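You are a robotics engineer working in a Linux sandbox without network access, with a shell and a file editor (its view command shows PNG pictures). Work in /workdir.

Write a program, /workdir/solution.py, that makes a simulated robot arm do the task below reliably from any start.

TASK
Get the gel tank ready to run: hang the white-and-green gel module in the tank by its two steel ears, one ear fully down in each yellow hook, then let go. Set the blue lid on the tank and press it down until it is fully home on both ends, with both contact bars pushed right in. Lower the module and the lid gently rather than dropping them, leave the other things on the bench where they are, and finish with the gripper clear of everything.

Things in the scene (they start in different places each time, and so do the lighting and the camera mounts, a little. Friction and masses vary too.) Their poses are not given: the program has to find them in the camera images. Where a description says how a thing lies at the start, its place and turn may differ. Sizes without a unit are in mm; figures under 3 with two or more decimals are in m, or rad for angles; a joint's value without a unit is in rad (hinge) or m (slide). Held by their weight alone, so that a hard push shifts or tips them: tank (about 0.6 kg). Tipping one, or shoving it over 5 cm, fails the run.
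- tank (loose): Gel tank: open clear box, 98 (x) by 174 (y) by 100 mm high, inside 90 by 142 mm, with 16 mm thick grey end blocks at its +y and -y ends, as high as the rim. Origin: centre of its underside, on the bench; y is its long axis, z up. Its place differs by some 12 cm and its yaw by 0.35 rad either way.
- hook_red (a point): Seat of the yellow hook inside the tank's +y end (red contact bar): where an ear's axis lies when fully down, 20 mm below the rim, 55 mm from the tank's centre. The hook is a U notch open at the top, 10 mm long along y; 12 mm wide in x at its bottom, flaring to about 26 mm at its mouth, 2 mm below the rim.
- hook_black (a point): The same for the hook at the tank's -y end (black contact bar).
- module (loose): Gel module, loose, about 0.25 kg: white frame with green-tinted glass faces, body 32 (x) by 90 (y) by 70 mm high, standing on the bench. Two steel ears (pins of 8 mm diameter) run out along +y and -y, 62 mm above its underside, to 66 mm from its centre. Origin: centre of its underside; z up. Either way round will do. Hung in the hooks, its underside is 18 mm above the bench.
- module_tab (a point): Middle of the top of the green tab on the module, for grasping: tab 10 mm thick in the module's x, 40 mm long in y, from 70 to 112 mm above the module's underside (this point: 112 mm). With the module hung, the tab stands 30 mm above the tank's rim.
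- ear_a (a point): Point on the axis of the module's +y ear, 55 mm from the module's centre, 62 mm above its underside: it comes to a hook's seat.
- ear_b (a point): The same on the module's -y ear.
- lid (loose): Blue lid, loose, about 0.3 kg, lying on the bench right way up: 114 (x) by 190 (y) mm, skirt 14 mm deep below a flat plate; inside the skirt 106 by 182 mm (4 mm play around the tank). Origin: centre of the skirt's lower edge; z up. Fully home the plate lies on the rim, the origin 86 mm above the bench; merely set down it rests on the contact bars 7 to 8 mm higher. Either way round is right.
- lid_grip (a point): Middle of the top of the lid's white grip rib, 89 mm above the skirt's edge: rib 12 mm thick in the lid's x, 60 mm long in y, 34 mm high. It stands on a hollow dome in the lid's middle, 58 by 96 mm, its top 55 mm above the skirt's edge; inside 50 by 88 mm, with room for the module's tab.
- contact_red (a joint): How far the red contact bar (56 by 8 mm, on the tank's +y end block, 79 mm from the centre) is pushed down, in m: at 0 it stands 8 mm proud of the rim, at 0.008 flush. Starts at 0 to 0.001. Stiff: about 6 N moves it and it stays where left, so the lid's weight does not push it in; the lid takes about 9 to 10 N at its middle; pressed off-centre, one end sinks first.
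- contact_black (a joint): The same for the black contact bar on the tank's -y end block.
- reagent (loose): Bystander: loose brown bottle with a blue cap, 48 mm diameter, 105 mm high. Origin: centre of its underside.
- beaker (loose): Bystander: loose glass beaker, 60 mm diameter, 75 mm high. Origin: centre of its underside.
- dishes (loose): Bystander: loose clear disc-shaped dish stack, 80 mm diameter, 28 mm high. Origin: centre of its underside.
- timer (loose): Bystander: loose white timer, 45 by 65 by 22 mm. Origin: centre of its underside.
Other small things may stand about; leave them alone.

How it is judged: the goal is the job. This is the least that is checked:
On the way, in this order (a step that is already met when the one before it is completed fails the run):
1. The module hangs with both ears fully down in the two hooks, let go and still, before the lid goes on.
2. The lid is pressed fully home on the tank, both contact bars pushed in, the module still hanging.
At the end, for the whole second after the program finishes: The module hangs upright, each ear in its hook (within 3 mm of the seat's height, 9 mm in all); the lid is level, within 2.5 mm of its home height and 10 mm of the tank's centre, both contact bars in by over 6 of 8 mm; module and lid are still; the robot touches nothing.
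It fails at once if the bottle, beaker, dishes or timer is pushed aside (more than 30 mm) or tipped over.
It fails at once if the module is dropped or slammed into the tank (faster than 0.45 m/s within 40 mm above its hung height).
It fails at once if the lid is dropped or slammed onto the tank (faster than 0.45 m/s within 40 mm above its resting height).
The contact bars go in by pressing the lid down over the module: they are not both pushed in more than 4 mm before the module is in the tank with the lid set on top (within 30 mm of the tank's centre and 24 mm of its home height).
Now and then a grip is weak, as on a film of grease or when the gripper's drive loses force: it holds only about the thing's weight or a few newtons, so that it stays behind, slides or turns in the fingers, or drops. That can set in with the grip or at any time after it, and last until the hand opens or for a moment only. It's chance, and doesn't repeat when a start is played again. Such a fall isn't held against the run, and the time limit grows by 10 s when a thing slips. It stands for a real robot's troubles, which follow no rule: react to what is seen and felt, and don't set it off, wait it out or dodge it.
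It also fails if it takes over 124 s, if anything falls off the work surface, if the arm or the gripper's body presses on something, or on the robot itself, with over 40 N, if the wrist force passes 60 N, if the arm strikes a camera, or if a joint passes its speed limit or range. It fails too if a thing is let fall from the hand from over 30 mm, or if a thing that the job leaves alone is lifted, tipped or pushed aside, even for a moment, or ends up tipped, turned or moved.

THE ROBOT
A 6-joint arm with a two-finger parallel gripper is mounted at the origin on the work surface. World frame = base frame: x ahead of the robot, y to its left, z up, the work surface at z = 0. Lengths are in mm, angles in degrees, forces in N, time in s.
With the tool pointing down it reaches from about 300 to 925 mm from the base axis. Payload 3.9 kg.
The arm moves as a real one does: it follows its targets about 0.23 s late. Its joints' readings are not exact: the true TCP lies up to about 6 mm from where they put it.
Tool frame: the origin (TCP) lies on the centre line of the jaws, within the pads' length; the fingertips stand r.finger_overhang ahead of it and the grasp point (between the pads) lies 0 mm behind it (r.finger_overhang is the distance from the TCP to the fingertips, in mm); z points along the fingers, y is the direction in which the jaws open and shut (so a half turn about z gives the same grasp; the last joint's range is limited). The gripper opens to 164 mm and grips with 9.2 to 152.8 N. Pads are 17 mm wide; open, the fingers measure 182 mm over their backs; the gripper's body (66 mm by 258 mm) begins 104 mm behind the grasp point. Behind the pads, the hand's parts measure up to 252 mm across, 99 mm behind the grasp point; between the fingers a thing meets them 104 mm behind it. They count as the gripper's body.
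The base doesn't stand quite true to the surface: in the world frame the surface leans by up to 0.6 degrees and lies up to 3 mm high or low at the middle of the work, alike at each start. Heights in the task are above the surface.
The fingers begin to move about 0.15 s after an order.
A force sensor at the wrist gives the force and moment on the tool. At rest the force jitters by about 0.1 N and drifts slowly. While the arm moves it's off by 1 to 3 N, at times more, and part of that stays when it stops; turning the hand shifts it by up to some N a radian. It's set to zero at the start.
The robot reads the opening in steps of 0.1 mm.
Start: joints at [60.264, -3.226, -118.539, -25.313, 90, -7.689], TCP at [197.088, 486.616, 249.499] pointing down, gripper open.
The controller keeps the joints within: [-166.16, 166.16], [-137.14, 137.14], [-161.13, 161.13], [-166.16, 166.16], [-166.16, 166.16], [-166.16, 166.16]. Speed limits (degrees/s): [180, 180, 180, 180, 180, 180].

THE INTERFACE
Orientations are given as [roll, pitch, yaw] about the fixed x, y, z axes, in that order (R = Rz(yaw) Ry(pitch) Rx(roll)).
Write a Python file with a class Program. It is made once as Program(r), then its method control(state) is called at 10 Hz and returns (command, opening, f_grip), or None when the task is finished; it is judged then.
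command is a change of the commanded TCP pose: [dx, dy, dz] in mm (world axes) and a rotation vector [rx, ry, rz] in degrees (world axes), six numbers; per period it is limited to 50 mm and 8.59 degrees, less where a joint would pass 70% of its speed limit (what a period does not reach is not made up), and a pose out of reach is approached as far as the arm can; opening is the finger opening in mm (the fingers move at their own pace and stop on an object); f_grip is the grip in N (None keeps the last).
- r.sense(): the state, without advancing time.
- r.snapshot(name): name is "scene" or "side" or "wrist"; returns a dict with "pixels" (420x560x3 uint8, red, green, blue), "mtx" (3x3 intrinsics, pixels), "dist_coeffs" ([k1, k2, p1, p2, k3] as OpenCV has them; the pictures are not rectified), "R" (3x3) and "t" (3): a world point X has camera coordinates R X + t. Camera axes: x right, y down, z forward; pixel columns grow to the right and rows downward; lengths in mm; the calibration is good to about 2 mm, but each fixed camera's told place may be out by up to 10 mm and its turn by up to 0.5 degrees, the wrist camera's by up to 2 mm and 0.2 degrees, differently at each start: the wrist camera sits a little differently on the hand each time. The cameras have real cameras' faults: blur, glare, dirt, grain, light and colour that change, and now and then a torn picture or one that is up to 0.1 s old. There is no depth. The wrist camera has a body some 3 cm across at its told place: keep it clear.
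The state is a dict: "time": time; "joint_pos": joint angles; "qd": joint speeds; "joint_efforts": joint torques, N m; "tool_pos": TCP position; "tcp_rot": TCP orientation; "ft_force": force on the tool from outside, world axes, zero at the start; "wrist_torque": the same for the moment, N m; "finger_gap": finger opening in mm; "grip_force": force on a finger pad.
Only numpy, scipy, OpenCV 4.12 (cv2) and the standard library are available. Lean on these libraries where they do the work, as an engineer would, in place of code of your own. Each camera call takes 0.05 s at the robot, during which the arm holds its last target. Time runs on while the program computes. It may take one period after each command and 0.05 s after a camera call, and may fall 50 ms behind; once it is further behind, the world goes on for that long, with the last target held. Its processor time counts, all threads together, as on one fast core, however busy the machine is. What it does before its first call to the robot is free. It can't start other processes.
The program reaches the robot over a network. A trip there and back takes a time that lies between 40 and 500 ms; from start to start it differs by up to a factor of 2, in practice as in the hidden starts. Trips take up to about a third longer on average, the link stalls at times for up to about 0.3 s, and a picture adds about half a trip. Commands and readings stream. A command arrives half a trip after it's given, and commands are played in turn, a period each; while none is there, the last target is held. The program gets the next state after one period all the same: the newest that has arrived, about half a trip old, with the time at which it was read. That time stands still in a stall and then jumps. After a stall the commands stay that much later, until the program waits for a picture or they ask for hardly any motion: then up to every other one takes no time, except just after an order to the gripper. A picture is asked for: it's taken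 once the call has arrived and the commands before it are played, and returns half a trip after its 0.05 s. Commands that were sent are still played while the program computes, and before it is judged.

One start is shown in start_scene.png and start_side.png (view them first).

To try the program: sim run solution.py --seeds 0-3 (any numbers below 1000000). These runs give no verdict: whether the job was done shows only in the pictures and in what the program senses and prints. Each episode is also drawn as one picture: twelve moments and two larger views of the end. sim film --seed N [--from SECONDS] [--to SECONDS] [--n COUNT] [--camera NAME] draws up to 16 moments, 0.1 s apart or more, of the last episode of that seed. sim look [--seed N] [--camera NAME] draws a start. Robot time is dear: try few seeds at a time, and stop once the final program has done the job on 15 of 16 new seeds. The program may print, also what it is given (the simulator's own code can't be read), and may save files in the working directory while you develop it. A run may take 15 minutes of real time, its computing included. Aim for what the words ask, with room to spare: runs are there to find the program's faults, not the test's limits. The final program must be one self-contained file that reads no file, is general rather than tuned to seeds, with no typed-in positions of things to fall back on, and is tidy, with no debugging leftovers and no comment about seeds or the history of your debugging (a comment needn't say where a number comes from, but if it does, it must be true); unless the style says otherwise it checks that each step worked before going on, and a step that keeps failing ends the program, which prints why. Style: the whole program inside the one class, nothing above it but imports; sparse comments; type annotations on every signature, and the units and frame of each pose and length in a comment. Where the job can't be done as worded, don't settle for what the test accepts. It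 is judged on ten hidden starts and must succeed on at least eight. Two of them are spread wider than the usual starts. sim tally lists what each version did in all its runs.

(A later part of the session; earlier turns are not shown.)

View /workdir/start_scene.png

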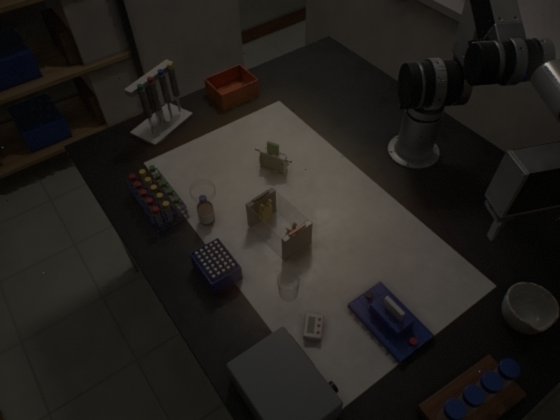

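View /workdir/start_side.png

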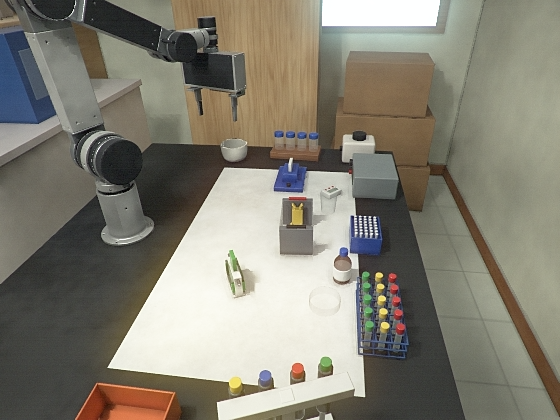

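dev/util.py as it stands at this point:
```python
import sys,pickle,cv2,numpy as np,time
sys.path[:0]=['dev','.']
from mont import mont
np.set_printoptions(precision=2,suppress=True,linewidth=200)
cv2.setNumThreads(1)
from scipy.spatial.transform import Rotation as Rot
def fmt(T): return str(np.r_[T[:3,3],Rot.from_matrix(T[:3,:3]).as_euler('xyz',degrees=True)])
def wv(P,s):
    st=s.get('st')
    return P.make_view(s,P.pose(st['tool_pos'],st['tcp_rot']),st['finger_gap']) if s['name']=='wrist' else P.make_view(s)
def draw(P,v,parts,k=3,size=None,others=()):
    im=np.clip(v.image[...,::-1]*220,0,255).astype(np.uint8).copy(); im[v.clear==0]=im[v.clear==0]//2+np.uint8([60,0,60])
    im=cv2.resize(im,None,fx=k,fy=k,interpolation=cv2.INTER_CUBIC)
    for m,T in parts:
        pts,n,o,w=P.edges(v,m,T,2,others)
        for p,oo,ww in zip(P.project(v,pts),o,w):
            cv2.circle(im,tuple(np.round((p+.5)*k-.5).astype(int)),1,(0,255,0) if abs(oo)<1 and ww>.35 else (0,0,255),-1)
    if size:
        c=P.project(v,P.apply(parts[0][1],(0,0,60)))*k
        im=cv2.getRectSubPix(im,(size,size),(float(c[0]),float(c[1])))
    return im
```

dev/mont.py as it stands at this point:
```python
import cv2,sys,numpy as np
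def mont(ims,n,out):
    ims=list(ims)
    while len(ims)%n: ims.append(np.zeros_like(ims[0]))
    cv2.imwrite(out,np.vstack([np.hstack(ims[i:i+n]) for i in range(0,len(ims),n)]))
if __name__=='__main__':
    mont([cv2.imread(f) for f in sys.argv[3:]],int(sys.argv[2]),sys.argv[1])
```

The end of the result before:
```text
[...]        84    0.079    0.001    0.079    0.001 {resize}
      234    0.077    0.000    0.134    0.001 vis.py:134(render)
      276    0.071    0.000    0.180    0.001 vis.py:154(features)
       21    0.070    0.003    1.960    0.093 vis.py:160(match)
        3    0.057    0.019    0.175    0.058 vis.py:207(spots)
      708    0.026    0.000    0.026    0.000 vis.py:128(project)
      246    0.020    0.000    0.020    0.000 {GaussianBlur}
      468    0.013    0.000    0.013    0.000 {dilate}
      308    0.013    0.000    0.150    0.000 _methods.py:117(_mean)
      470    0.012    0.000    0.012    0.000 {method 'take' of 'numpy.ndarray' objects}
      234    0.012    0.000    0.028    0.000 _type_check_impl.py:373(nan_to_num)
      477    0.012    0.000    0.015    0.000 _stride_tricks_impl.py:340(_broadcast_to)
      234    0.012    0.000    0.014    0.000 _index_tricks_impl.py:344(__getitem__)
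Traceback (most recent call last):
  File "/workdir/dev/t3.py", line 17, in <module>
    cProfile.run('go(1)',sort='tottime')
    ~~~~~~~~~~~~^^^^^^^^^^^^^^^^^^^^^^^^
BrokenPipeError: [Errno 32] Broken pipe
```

```bash
cd /workdir; cat > dev/c3.py <<'E'
import sys,pickle
sys.path.insert(0,'/workdir/dev')
import numpy as np
from scipy.spatial.transform import Rotation
exec(open('/workdir/dev/vis.py').read().replace('class Program','class Base'))
from util import fmt
class Program(Base):
    def __init__(s,r):
        super().__init__(r); s.g=s.run(); s.log=[]; s.shots=[]; s.op=60; s.f=20; s.tag=''
    def control(s,st):
        s.st=st; c=next(s.g,None); s.log.append((s.tag,st,s.cmd.copy()))
        if c is None: pickle.dump((s.log,s.shots),open('/workdir/data/c3.pkl','wb'))
        return c
    def hand(s): return s.pose(s.st['tool_pos'],s.st['tcp_rot'])
    def snap(s,n):
        d=s.r.snapshot(n); d['name']=n; s.st=d['st']=s.r.sense(); s.shots.append(d)
        return s.make_view(d,s.hand(),s.st['finger_gap']) if n=='wrist' else s.make_view(d)
    def wait(s,n):
        for k in range(n): yield ([0]*6,s.op,s.f)
    def move(s,T,v=200,stop=None,lin=False):
        dp=T[:3,3]-s.cmd[:3,3]; dr=Rotation.from_matrix(T[:3,:3]@s.cmd[:3,:3].T).as_rotvec(degrees=True)
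        n=int(max(np.linalg.norm(dp)/v*10,np.linalg.norm(dr)/5,3))+1
        u=np.linspace(0,1,n+1); u=u if lin else u*u*(3-2*u); f0=s.st['ft_force'][2]
        for k in np.diff(u):
            if stop and s.st['ft_force'][2]-f0>stop: break
            s.cmd[:3,3]+=dp*k; s.cmd[:3,:3]=Rotation.from_rotvec(dr*k,degrees=True).as_matrix()@s.cmd[:3,:3]
            yield (list(dp*k)+list(dr*k),s.op,s.f)
        yield from s.wait(6)
    def look(s,m,T,z):
        T=s.pose((T[0],T[1],0),(0,0,T[2]))
        yield from s.move(T@s.pose((0,-48,z),(180,0,90)))
        v=s.snap('wrist'); q,T=s.fit([v],m,s.match([v],m,[T],20,3)[0][1],(20,20,5,.5,.5,20)); print(q,fmt(T))
        return s.pose(T[:3,3],(0,0,s.yaw(T)))
    def held(s,m,h):
        v=s.snap('wrist'); g=s.hand()@np.linalg.inv(s.pose((0,0,h),(180,0,90)))
        q,T=s.fit([v],m,g,(2,3,3,2,.4,.5)); print('held',q,fmt(np.linalg.inv(g)@T))
        q,T2=s.fit([v],s.tank_model,s.tank,(3,3,2,.2,.2,.5),[(m,T)]); print('tank',q,fmt(np.linalg.inv(s.tank)@T2))
        return np.linalg.inv(T)@s.hand()
    def run(s):
        s.cmd=s.hand()
        s.tank=yield from s.look(s.tank_model,(479,60,-4.6),220)
        for m,g,h,top,seat,st in [(s.module_model,(611,-205,-13.5),88,130,18,6),(s.lid_model,(373,342,38),74,150,86,18)]:
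            T=yield from s.look(m,g,200); G=s.pose((0,0,h),(180,0,90))
            yield from s.move(s.shifted(T@G,(0,0,60)))
            yield from s.move(T@G,60); s.held(m,h)
            s.op=0; s.f=15; s.tag='close'; yield from s.wait(15); s.held(m,h); s.tag='lift'
            yield from s.move(s.shifted(T@G,(0,0,top)),100); s.held(m,h); s.tag='carry'
            yield from s.move(s.shifted(s.tank@G,(0,0,top)),150); H=s.held(m,h)
            G=s.pose(H[:3,3],(180,0,90)); s.tag='lower'
            yield from s.move(s.shifted(s.tank@G,(0,0,top)),150)
            yield from s.move(s.shifted(s.tank@G,(0,0,seat+30)),40,6); s.held(m,h); s.tag='seat'
            yield from s.move(s.shifted(s.tank@G,(0,0,seat+12)),20,6)
            print('seat z',s.shifted(s.tank@G,(0,0,seat))[2,3])
            yield from s.move(s.shifted(s.tank@G,(0,0,seat-5)),4,st,True); yield from s.wait(4);s.held(m,h); s.tag='open'
            s.op=50; yield from s.wait(12);s.tag=''
            yield from s.move(s.shifted(s.cmd,(0,0,60)),100)
            yield from s.move(s.tank@s.pose((0,-48,225),(180,0,90)))
            v=s.snap('wrist'); q,T=s.fit([v],m,s.shifted(s.tank,(0,0,seat)),(5,5,5,3,3,3),[(s.tank_model,s.tank)]); print('placed',q,fmt(np.linalg.inv(s.tank)@T))
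            q,T2=s.fit([v],s.tank_model,s.tank,(3,3,2,.2,.2,.5),[(m,T)]); print('tank',q,fmt(np.linalg.inv(s.tank)@T2))
            s.snap('scene');s.snap('side')
E
sim run dev/c3.py --seeds 6; python3 - <<'E'
import pickle,numpy as np,sys
sys.path.insert(0,'dev')
from mont import mont
np.set_printoptions(precision=2,suppress=True,linewidth=200)
log,sh=pickle.load(open('data/c3.pkl','rb'))
for t,s,c in log:
    if t in('seat','close','open'): print(t,f"{s['time']:.2f} {c[2,3]:.2f} {s['tool_pos'][2]:.2f}",s['ft_force'],s['wrist_torque'],round(s['finger_gap'],1),round(s['grip_force'],1))
mont([s['pixels'][:290,:,::-1] for s in sh if s['name']=='wrist'],4,'dev/a.png')
E
```

View /workdir/dev/a.png

```text
seed 6: ran (66.59 s)
  peaks (forces smoothed over 0.04 s; joint_speed as a share of its limit): {'wrist_N': 34.4, 'joint_speed': 0.27}
  printed:
    0.7993527508090615 [479.67  60.43   6.17   0.18   0.06  -4.61]
    0.7 [ 611.24 -205.62    2.93    0.07    0.26  -13.68]
    held 0.6636363636363637 [-0.32  0.2   1.72  0.53  0.19  0.14]
    tank 0.0 [0. 0. 0. 0. 0. 0.]
    held 0.725 [ 0.11  0.09  1.36  0.57 -0.08 -0.04]
    tank 0.0 [0. 0. 0. 0. 0. 0.]
    held 0.6875 [-0.07 -0.19  0.74  0.38 -0.14 -0.2 ]
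    tank 0.40350877192982454 [-0.22 -4.66 -0.42  0.1   0.01 -0.12]
    held 0.5384615384615384 [ 0.07 -0.33  0.18  0.6  -0.14 -0.14]
    tank 0.9011627906976745 [ 0.16 -0.17  0.16  0.02  0.01 -0.03]
    held 0.3875 [ 0.19 -0.15  0.27  0.7  -0.12 -0.18]
    tank 0.9314285714285714 [-0.05 -0.48  1.47  0.03 -0.    0.02]
    seat z 111.98191470629024
    held 0.5128205128205128 [-0.65 -0.42  0.35  0.44  0.03  0.  ]
    tank 0.9597701149425287 [ 0.42 -0.54  1.73  0.04 -0.    0.02]
    placed 0.5888324873096447 [ 2.01  1.74 17.95  0.27  0.3   0.23]
    tank 0.8869257950530035 [ 0.61 -0.12  0.34  0.08  0.01  0.  ]
    0.8859934853420195 [373.25 342.68   8.13   0.16  -0.69  38.29]
    held 0.7710843373493976 [-0.67 -0.32 -0.97  0.94 -0.55 -0.05]
    tank 0.0 [0. 0. 0. 0. 0. 0.]
    held 0.8205128205128205 [ 1.13 -0.31  0.01  0.84 -0.15 -0.04]
    tank 0.0 [0. 0. 0. 0. 0. 0.]
    held 0.9683544303797469 [ 0.91 -0.43 -1.59  0.61 -0.15  0.02]
    tank 0.0 [0. 0. 0. 0. 0. 0.]
    held 0.9683544303797469 [ 0.82 -0.17 -1.46  0.66 -0.12  0.02]
    tank 0.0 [0. 0. 0. 0. 0. 0.]
    held 0.9490445859872612 [ 0.96 -0.33 -1.35  0.63 -0.11 -0.  ]
    tank 0.0 [0. 0. 0. 0. 0. 0.]
    seat z 167.61674058472622
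    held 0.9548387096774194 [-0.02 -0.58 -1.4   0.49  0.02 -0.06]
    tank 0.04 [ 0.03  2.65  0.03 -0.02  0.    0.01]
    placed 0.9298892988929889 [ 3.57  1.24 85.76  0.29 -0.44 -0.06]
    tank 0.264 [ 0.22 -7.67  1.61  0.05  0.    0.  ]
seed 6 drawn, picture: /workdir/pics/film_27_6.png
1 run
close 9.12 90.93 93.19 [-0.15  0.19 -0.33] [-0.03 -0.03 -0.  ] 60.0 0.0
close 9.81 90.93 91.54 [-0.07 -0.34  0.14] [-0.03 -0.01 -0.  ] 60.0 0.0
close 9.95 90.93 91.55 [-0.1  -0.4   0.01] [-0.03  0.01 -0.  ] 60.0 0.0
close 10.05 90.93 91.50 [-0.02 -0.4   0.06] [-0.04 -0.01 -0.01] 60.0 0.0
close 10.16 90.93 91.53 [-0.06 -0.36  0.03] [-0.02 -0.02 -0.  ] 60.0 0.0
close 10.20 90.93 91.52 [-0.1  -0.39  0.08] [-0.02 -0.02 -0.  ] 60.0 0.0
close 10.35 90.93 91.52 [-0.2  -0.3   0.03] [-0.02 -0.02  0.  ] 45.0 0.0
close 10.45 90.93 91.53 [-0.16 -0.32  0.12] [-0.03 -0.02 -0.01] 30.5 0.0
close 10.48 90.93 91.55 [-0.1  -0.34  0.11] [-0.03 -0.01 -0.02] 25.4 0.0
close 10.56 90.93 91.53 [-0.17 -0.35  0.09] [-0.02 -0.01 -0.01] 14.3 0.0
close 10.66 90.93 91.48 [-0.74 -0.21  1.04] [ 0.    0.14 -0.01] 10.0 15.0
close 10.82 90.93 91.50 [-0.66 -0.17  0.83] [ 0.    0.13 -0.02] 10.0 15.0
close 10.92 90.93 91.51 [-0.64 -0.15  0.73] [-0.01  0.12 -0.01] 10.0 15.0
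close 11.03 90.93 91.52 [-0.7  -0.18  0.81] [-0.01  0.12 -0.01] 10.0 15.0
close 11.07 90.93 91.54 [-0.75 -0.18  0.72] [ 0.01  0.12 -0.01] 10.0 15.0
seat 21.38 141.36 144.26 [ 0.15  0.26 -2.17] [-0.01 -0.02  0.  ] 10.0 15.0
seat 22.10 139.71 142.60 [-0.41  0.23 -1.97] [-0.01  0.   -0.01] 10.0 15.0
seat 22.20 137.32 142.57 [-0.36  0.25 -1.86] [-0.01 -0.02 -0.01] 10.0 15.0
seat 22.28 134.48 142.59 [-0.29  0.21 -1.99] [-0.02 -0.01  0.  ] 10.0 15.0
seat 22.35 131.49 142.56 [-0.4   0.2  -1.87] [-0.01 -0.01 -0.01] 10.0 15.0
seat 22.45 128.65 142.58 [-0.52  0.19 -1.93] [-0.01 -0.02  0.  ] 10.0 15.0
seat 22.52 126.25 142.48 [-0.54  0.3  -1.88] [-0.01 -0.01  0.  ] 10.0 15.0
seat 22.73 124.60 140.74 [-0.47  0.69 -2.29] [-0. -0.  0.] 10.0 15.0
seat 22.82 123.98 138.83 [-0.34  0.54 -2.16] [ 0.   -0.    0.01] 10.0 15.0
seat 22.90 123.98 137.01 [-0.37  0.72 -1.92] [-0.   -0.01  0.01] 10.0 15.0
seat 23.02 123.98 133.88 [-0.34  0.49 -1.9 ] [-0.02 -0.02 -0.01] 10.0 15.0
seat 23.12 123.98 131.13 [-0.69  0.21 -2.4 ] [-0.02  0.   -0.  ] 10.0 15.0
seat 23.21 123.98 128.85 [-0.34 -0.13 -2.11] [-0.02 -0.01 -0.01] 10.0 15.0
seat 23.31 123.98 126.84 [-0.68  0.05 -2.45] [-0.02  0.   -0.03] 10.0 15.0
seat 23.41 123.98 125.59 [-0.65 -0.04 -2.19] [-0.02 -0.   -0.02] 10.0 15.0
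seat 23.52 123.59 125.02 [-0.58 -0.13 -2.14] [-0.02 -0.01 -0.02] 10.0 15.0
seat 23.61 123.19 124.80 [-0.52 -0.09 -1.93] [-0.02  0.   -0.02] 10.0 15.0
seat 23.73 122.80 124.69 [-0.49 -0.14 -2.01] [-0.01 -0.01 -0.01] 10.0 15.0
seat 23.82 122.40 124.67 [-0.54 -0.03 -1.9 ] [-0.02 -0.01  0.01] 10.0 15.0
seat 23.89 122.01 124.64 [-0.43 -0.03 -2.1 ] [-0.01 -0.   -0.02] 10.0 15.0
seat 24.01 121.61 124.55 [-0.36  0.06 -2.05] [-0.01 -0.01 -0.02] 10.0 15.0
seat 24.07 121.21 124.50 [-0.33 -0.03 -2.02] [-0.01 -0.01  0.  ] 10.0 15.0
seat 24.16 120.82 124.24 [-0.34 -0.17 -1.99] [-0.01 -0.01 -0.01] 10.0 15.0
seat 24.30 120.42 123.84 [-0.23 -0.21 -2.06] [-0.01 -0.01 -0.  ] 10.0 15.0
seat 24.38 120.03 123.59 [-0.15 -0.07 -2.07] [-0.02 -0.01 -0.01] 10.0 15.0
seat 24.51 119.63 123.12 [-0.36 -0.14 -2.2 ] [-0.02 -0.01 -0.01] 10.0 15.0
seat 24.61 119.24 122.72 [-0.22  0.05 -2.16] [-0.01 -0.01 -0.01] 10.0 15.0
seat 24.69 118.84 122.37 [-0.4  -0.17 -2.2 ] [-0.02 -0.   -0.02] 10.0 15.0
seat 24.73 118.45 122.26 [-0.48 -0.19 -2.02] [-0.03 -0.01 -0.02] 10.0 15.0
seat 24.92 118.05 121.50 [-0.16 -0.22 -2.03] [-0.02 -0.02 -0.  ] 10.0 15.0
seat 25.02 117.66 121.08 [-0.33 -0.11 -2.06] [-0.01 -0.01 -0.01] 10.0 15.0
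seat 25.10 117.26 120.76 [-0.09  0.19 -1.93] [-0.02 -0.02 -0.  ] 10.0 15.0
seat 25.19 116.87 120.43 [-0.21  0.16 -1.66] [-0.01 -0.01 -0.  ] 10.0 15.0
seat 25.29 116.47 120.02 [-0.35  0.26 -1.7 ] [-0.01 -0.03 -0.  ] 10.0 15.0
seat 25.41 116.07 119.55 [-0.34  0.29 -1.81] [-0.01 -0.01  0.02] 10.0 15.0
seat 25.52 115.68 119.17 [-0.15  0.17 -1.98] [ 0.   -0.01 -0.  ] 10.0 15.0
seat 25.62 115.28 118.72 [-0.31  0.25 -1.98] [-0.01 -0.02  0.01] 10.0 15.0
seat 25.68 114.89 118.51 [-0.23  0.29 -2.  ] [ 0.01 -0.02  0.01] 10.0 15.0
seat 25.75 114.49 118.21 [-0.23  0.37 -2.01] [-0.01 -0.02  0.01] 10.0 15.0
seat 25.88 114.10 117.70 [-0.21  0.2  -1.98] [ 0.   -0.01  0.01] 10.0 15.0
seat 26.01 113.70 117.20 [-0.43  0.12 -2.06] [-0.01 -0.01  0.01] 10.0 15.0
seat 26.11 113.31 116.78 [-0.43  0.05 -2.21] [ 0.   -0.01 -0.  ] 10.0 15.0
seat 26.18 112.91 116.49 [-0.23  0.14 -2.39] [-0.   -0.   -0.01] 10.0 15.0
seat 26.26 112.52 116.22 [-0.09  0.06 -2.18] [ 0.   -0.02 -0.  ] 10.0 15.0
seat 26.42 112.12 115.57 [-0.24  0.2  -2.27] [-0.   -0.02 -0.  ] 10.0 15.0
seat 26.50 111.73 115.24 [-0.41  0.16 -2.23] [-0. -0. -0.] 10.0 15.0
seat 26.59 111.33 114.93 [-0.27  0.13 -2.13] [-0.01 -0.01  0.01] 10.0 15.0
seat 26.72 110.94 114.39 [-0.14  0.22 -2.  ] [-0.   -0.01  0.01] 10.0 15.0
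seat 26.81 110.54 114.04 [-0.13  0.13 -1.95] [-0.01 -0.01 -0.01] 10.0 15.0
seat 26.91 110.14 113.67 [-0.43  0.22 -2.03] [-0.01 -0.02 -0.  ] 10.0 15.0
seat 27.02 109.75 113.20 [-0.33  0.16 -2.04] [-0.   -0.02 -0.02] 10.0 15.0
seat 27.10 109.35 112.89 [-0.47  0.27 -2.05] [-0.01 -0.01 -0.01] 10.0 15.0
seat 27.21 108.96 112.44 [-0.49 -0.23 -2.04] [-0.01 -0.   -0.01] 10.0 15.0
seat 27.30 108.56 112.09 [-0.3   0.05 -1.77] [-0.01 -0.01 -0.  ] 10.0 15.0
seat 27.38 108.17 111.74 [-0.54 -0.   -1.88] [-0.02 -0.03 -0.01] 10.0 15.0
seat 27.52 107.77 111.21 [-0.39  0.18 -2.  ] [-0.   -0.02  0.  ] 10.0 15.0
seat 27.62 107.38 110.86 [-0.21 -0.06 -1.7 ] [-0.02 -0.02  0.  ] 10.0 15.0
seat 27.73 106.98 110.68 [-1.63  0.16  2.25] [0.07 0.32 0.03] 10.0 15.0
seat 27.82 106.98 110.64 [-2.75  0.17  6.63] [0.05 0.68 0.  ] 10.0 15.0
seat 27.92 106.98 110.58 [-3.71 -0.07 10.04] [0.05 0.98 0.01] 10.0 15.0
seat 27.98 106.98 110.58 [-5.81 -0.28 13.76] [ 0.01  1.61 -0.03] 10.0 15.0
seat 28.12 106.98 110.41 [-11.41  -0.59  23.24] [-0.15  3.19 -0.05] 10.0 15.2
seat 28.22 106.98 110.38 [-10.9   -0.54  24.84] [-0.15  3.11 -0.04] 10.1 15.2
seat 28.29 106.98 110.32 [-11.88  -0.36  27.71] [-0.13  3.4  -0.02] 10.1 15.2
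seat 28.39 106.98 110.28 [-11.93  -0.49  28.9 ] [-0.16  3.42 -0.03] 10.1 15.2
seat 28.48 106.98 110.25 [-13.33  -0.47  30.98] [-0.19  3.84 -0.03] 10.2 15.3
seat 28.60 106.98 110.21 [-12.75  -0.59  30.19] [-0.2   3.65 -0.03] 10.2 15.3
seat 28.67 106.98 110.25 [-12.93  -0.69  30.61] [-0.21  3.73 -0.03] 10.2 15.3
open 28.75 106.98 110.22 [-13.21  -0.68  30.71] [-0.2   3.78 -0.02] 10.2 15.3
open 29.55 106.98 110.19 [-13.39  -0.71  30.76] [-0.21  3.8  -0.02] 10.2 15.3
open 29.65 106.98 110.24 [-13.26  -0.72  30.75] [-0.21  3.8  -0.03] 10.2 15.3
open 29.73 106.98 110.22 [-13.34  -0.68  30.79] [-0.21  3.81 -0.03] 10.2 15.3
open 29.81 106.98 110.20 [-13.29  -0.72  30.78] [-0.22  3.81 -0.04] 10.2 15.3
open 29.96 106.98 110.02 [1.59 1.04 2.3 ] [ 0.06 -0.19  0.01] 10.8 0.0
open 30.02 106.98 108.55 [-0.47  0.35 -0.53] [-0.01  0.05  0.  ] 17.3 0.0
open 30.11 106.98 107.98 [-0.35  0.42 -0.1 ] [-0.   -0.01 -0.  ] 28.8 0.0
open 30.23 106.98 107.72 [-0.36  0.42  0.16] [ 0.01 -0.01  0.01] 46.2 0.0
open 30.36 106.98 107.64 [-0.39  0.13  0.21] [-0.02  0.   -0.  ] 49.7 0.0
open 30.43 106.98 107.61 [-0.39  0.12  0.17] [-0.01 -0.02  0.01] 49.9 0.0
open 30.56 106.98 107.54 [-0.33  0.07  0.24] [-0.01 -0.01  0.  ] 50.0 0.0
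close 40.27 82.13 84.45 [-0.99  0.16  0.25] [0.   0.03 0.02] 50.0 0.0
close 40.97 82.13 82.73 [-0.98  0.18 -0.01] [-0.    0.03  0.01] 50.0 0.0
close 41.07 82.13 82.73 [-0.97  0.19 -0.04] [0.01 0.03 0.01] 50.0 0.0
close 41.20 82.13 82.71 [-0.92  0.3   0.07] [0.01 0.02 0.01] 50.0 0.0
close 41.27 82.13 82.72 [-0.97  0.21  0.11] [0.   0.02 0.  ] 50.0 0.0
close 41.38 82.13 82.70 [-1.01  0.33  0.01] [0.   0.03 0.01] 50.0 0.0
close 41.50 82.13 82.77 [-1.1   0.23  0.08] [-0.01  0.04  0.01] 39.7 0.0
close 41.57 82.13 82.72 [-1.05  0.37  0.11] [-0.01  0.04  0.01] 30.2 0.0
close 41.66 82.13 82.71 [-1.02  0.15 -0.  ] [-0.    0.03  0.01] 16.7 0.0
close 41.80 82.13 82.72 [-1.29  0.03 -0.06] [0.01 0.02 0.01] 11.9 15.0
close 41.88 82.13 82.71 [-1.2   0.17 -0.21] [0.01 0.01 0.01] 11.9 15.0
close 41.95 82.13 82.72 [-1.14  0.18 -0.17] [0.02 0.   0.02] 11.9 15.0
close 42.05 82.13 82.71 [-1.24  0.15 -0.19] [0.01 0.   0.02] 11.9 15.0
close 42.19 82.13 82.68 [-1.18  0.13 -0.27] [0.02 0.   0.01] 11.9 15.0
close 42.27 82.13 82.70 [-1.22  0.12 -0.19] [0.01 0.02 0.01] 11.9 15.0
seat 51.68 197.11 199.41 [-0.23  0.22 -2.95] [0.   0.   0.01] 11.9 15.0
seat 52.52 195.74 198.23 [-0.4   0.27 -2.87] [-0.   -0.01  0.  ] 11.9 15.0
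seat 52.62 193.73 198.24 [-0.29  0.43 -2.83] [ 0. -0. -0.] 11.9 15.0
seat 52.70 191.28 198.19 [-0.35  0.47 -2.79] [ 0.01  0.   -0.  ] 11.9 15.0
seat 52.83 188.62 198.20 [-0.35  0.38 -2.79] [ 0.01 -0.01  0.01] 11.9 15.0
seat 52.88 185.95 198.19 [-0.36  0.56 -2.83] [ 0.01 -0.    0.  ] 11.9 15.0
seat 52.98 183.50 197.99 [-0.18  0.5  -2.82] [ 0.01 -0.01  0.01] 11.9 15.0
seat 53.11 181.49 197.02 [-0.46  0.52 -2.78] [ 0.01 -0.01  0.01] 11.9 15.0
seat 53.22 180.12 195.40 [ 0.17  0.05 -2.81] [ 0.   -0.02  0.01] 11.9 15.0
seat 53.26 179.62 194.56 [ 0.12  0.41 -2.53] [-0.   -0.01 -0.  ] 11.9 15.0
seat 53.36 179.62 192.43 [-0.16  0.14 -2.38] [-0.01 -0.03  0.01] 11.9 15.0
seat 53.48 179.62 189.28 [-0.25  0.77 -2.21] [ 0.01 -0.02  0.01] 11.9 15.0
seat 53.58 179.62 186.96 [-0.37  0.43 -1.64] [-0.01 -0.02 -0.01] 11.9 15.0
seat 53.67 179.62 184.87 [-0.4   0.35 -2.06] [-0.01 -0.02 -0.01] 11.9 15.0
seat 53.83 179.62 182.02 [-0.53  0.05 -2.85] [-0.   -0.01 -0.  ] 11.9 15.0
seat 53.92 179.62 181.05 [-0.31  0.12 -2.93] [-0.01 -0.01  0.01] 11.9 15.0
seat 54.00 179.22 180.68 [-0.22  0.16 -2.93] [ 0.01 -0.01 -0.  ] 11.9 15.0
seat 54.10 178.83 180.41 [-0.12  0.35 -2.69] [ 0.01 -0.02  0.01] 11.9 15.0
seat 54.20 178.43 180.31 [-0.19  0.5  -2.74] [ 0.   -0.01  0.02] 11.9 15.0
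seat 54.31 178.04 180.27 [-0.16  0.4  -2.62] [ 0.   -0.01  0.01] 11.9 15.0
seat 54.38 177.64 180.26 [-0.24  0.48 -2.69] [ 0.   -0.01  0.01] 11.9 15.0
seat 54.49 177.24 180.25 [-0.15  0.49 -2.65] [ 0.01 -0.02  0.01] 11.9 15.0
seat 54.59 176.85 180.10 [-0.2   0.51 -2.81] [ 0.01 -0.01  0.02] 11.9 15.0
seat 54.66 176.45 179.92 [-0.37  0.46 -2.71] [0.01 0.   0.  ] 11.9 15.0
seat 54.80 176.06 179.46 [-0.03  0.07 -2.72] [-0.   -0.02  0.01] 11.9 15.0
seat 54.92 175.66 178.97 [-0.22  0.15 -2.63] [-0.01 -0.01 -0.01] 11.9 15.0
seat 54.98 175.27 178.76 [-0.2   0.01 -2.62] [-0.01 -0.02  0.  ] 11.9 15.0
seat 55.08 174.87 178.38 [-0.42  0.06 -2.71] [ 0.   -0.01 -0.01] 11.9 15.0
seat 55.21 174.48 177.86 [-0.39 -0.08 -2.86] [-0.01 -0.01 -0.01] 11.9 15.0
seat 55.32 174.08 177.44 [-0.08  0.08 -2.79] [ 0.01 -0.    0.01] 11.9 15.0
seat 55.42 173.69 177.07 [-0.23 -0.01 -2.82] [ 0.   -0.01  0.  ] 11.9 15.0
seat 55.52 173.29 176.65 [-0.22 -0.   -3.  ] [-0.   -0.02 -0.  ] 11.9 15.0
seat 55.60 172.90 176.33 [-0.22 -0.2  -2.87] [-0.   -0.01 -0.01] 11.9 15.0
seat 55.70 172.50 175.92 [-0.05  0.03 -2.89] [ 0.01 -0.01  0.01] 11.9 15.0
seat 55.80 172.11 175.53 [-0.32  0.02 -2.63] [-0.01 -0.01 -0.  ] 11.9 15.0
seat 55.92 171.71 175.05 [-0.3   0.06 -2.59] [-0.01 -0.   -0.02] 11.9 15.0
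seat 56.02 171.31 174.71 [-0.77  0.63 -0.88] [ 0.02  0.11 -0.  ] 11.9 15.0
seat 56.12 170.92 174.67 [-2.42  0.39  3.85] [-0.    0.71 -0.02] 11.9 15.0
seat 56.22 170.52 174.67 [-3.93  0.34  8.05] [-0.01  1.14 -0.02] 11.9 15.0
seat 56.31 170.13 174.53 [-4.    0.17  8.88] [-0.02  1.22 -0.02] 11.9 15.0
seat 56.41 169.73 174.17 [-3.86  0.49  8.86] [-0.01  1.22 -0.02] 11.9 15.0
seat 56.46 169.34 173.92 [-4.03  0.43  8.94] [-0.    1.21 -0.02] 11.9 15.0
seat 56.52 168.94 173.68 [-4.07  0.5   8.86] [ 0.01  1.21 -0.01] 11.9 15.0
seat 56.73 168.55 172.95 [-3.88  0.54  8.61] [ 0.01  1.2  -0.01] 11.9 15.0
seat 56.83 168.15 172.57 [-3.89  0.59  8.54] [ 0.03  1.21 -0.01] 11.9 15.0
seat 56.92 167.76 172.25 [-4.01  0.52  8.71] [ 0.02  1.22 -0.01] 11.9 15.0
seat 57.02 167.36 171.85 [-3.82  0.39  8.46] [ 0.04  1.21 -0.01] 11.9 15.0
seat 57.12 166.97 171.44 [-3.95  0.43  8.42] [ 0.04  1.21 -0.01] 11.9 15.0
seat 57.23 166.57 171.04 [-3.94  0.71  8.35] [ 0.04  1.22 -0.  ] 11.9 15.0
seat 57.33 166.17 170.64 [-3.91  0.85  8.37] [ 0.06  1.22 -0.01] 11.9 15.0
seat 57.39 165.78 170.35 [-3.95  0.59  8.22] [ 0.07  1.21 -0.  ] 11.9 15.0
seat 57.48 165.38 169.97 [-3.99  0.55  8.12] [ 0.07  1.22 -0.  ] 11.9 15.0
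seat 57.62 164.99 169.50 [-3.95  0.45  8.23] [ 0.07  1.22 -0.  ] 11.9 15.0
seat 57.71 164.59 169.08 [-3.91  0.74  8.44] [ 0.08  1.21 -0.02] 11.9 15.0
seat 57.81 164.20 168.71 [-3.83  0.72  8.17] [ 0.08  1.22 -0.01] 11.9 15.0
seat 57.87 163.80 168.47 [-3.91  0.65  8.32] [ 0.07  1.23 -0.01] 11.9 15.0
seat 58.00 163.41 167.95 [-3.94  0.56  8.24] [ 0.08  1.22 -0.01] 11.9 15.0
seat 58.10 163.01 167.59 [-3.84  0.69  8.51] [ 0.09  1.22 -0.  ] 11.9 15.0
seat 58.23 162.62 167.15 [-4.12  1.87  9.94] [ 0.33  1.25 -0.03] 11.9 15.0
seat 58.33 162.62 167.17 [-5.6   0.79 13.98] [-0.    1.73 -0.01] 11.9 15.1
seat 58.42 162.62 167.15 [-6.83  0.71 17.11] [-0.01  2.02  0.  ] 11.9 15.1
seat 58.52 162.62 167.14 [-7.71  0.73 20.  ] [ 0.01  2.27 -0.01] 11.9 15.1
seat 58.61 162.62 167.06 [-8.56  0.91 23.08] [ 0.05  2.47 -0.02] 11.9 15.1
seat 58.71 162.62 167.08 [-10.63   0.63  26.92] [ 0.03  3.01 -0.02] 11.9 15.1
seat 58.81 162.62 167.08 [-10.84   0.64  28.85] [ 0.03  3.04 -0.03] 12.0 15.1
seat 58.91 162.62 167.06 [-10.94   0.68  29.52] [ 0.02  3.03 -0.03] 12.0 15.1
seat 59.01 162.62 167.05 [-12.85   0.66  32.04] [ 0.03  3.51 -0.02] 12.0 15.1
seat 59.12 162.62 167.04 [-11.61   0.76  31.03] [ 0.06  3.18 -0.03] 12.0 15.1
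seat 59.19 162.62 167.03 [-11.8    0.83  31.22] [ 0.05  3.25 -0.04] 12.0 15.1
open 59.25 162.62 167.01 [-11.85   0.73  31.23] [ 0.06  3.3  -0.02] 12.0 15.1
open 59.98 162.62 167.04 [-12.05   0.76  31.41] [ 0.05  3.32 -0.04] 12.0 15.1
open 60.07 162.62 167.00 [-12.08   0.67  31.4 ] [ 0.05  3.34 -0.03] 12.0 15.1
open 60.17 162.62 167.03 [-12.09   0.76  31.43] [ 0.05  3.34 -0.03] 12.0 15.1
open 60.27 162.62 167.04 [-12.03   0.73  31.38] [ 0.06  3.33 -0.03] 12.0 15.1
open 60.37 162.62 166.98 [0.93 0.93 9.68] [ 0.07 -0.   -0.01] 12.1 1.8
open 60.48 162.62 163.93 [-0.53  0.48 -0.75] [0.   0.03 0.01] 23.4 0.0
open 60.57 162.62 163.53 [-0.04  0.54 -0.14] [ 0.   -0.02  0.01] 36.6 0.0
open 60.67 162.62 163.37 [-0.18  0.62 -0.26] [ 0.   -0.02  0.01] 47.9 0.0
open 60.79 162.62 163.29 [-0.33  0.55  0.05] [ 0.01 -0.    0.02] 49.8 0.0
open 60.89 162.62 163.24 [-0.15  0.7  -0.11] [ 0.01 -0.01  0.01] 50.0 0.0
open 60.94 162.62 163.21 [-0.14  0.59 -0.1 ] [ 0.01 -0.01  0.01] 50.0 0.0
```

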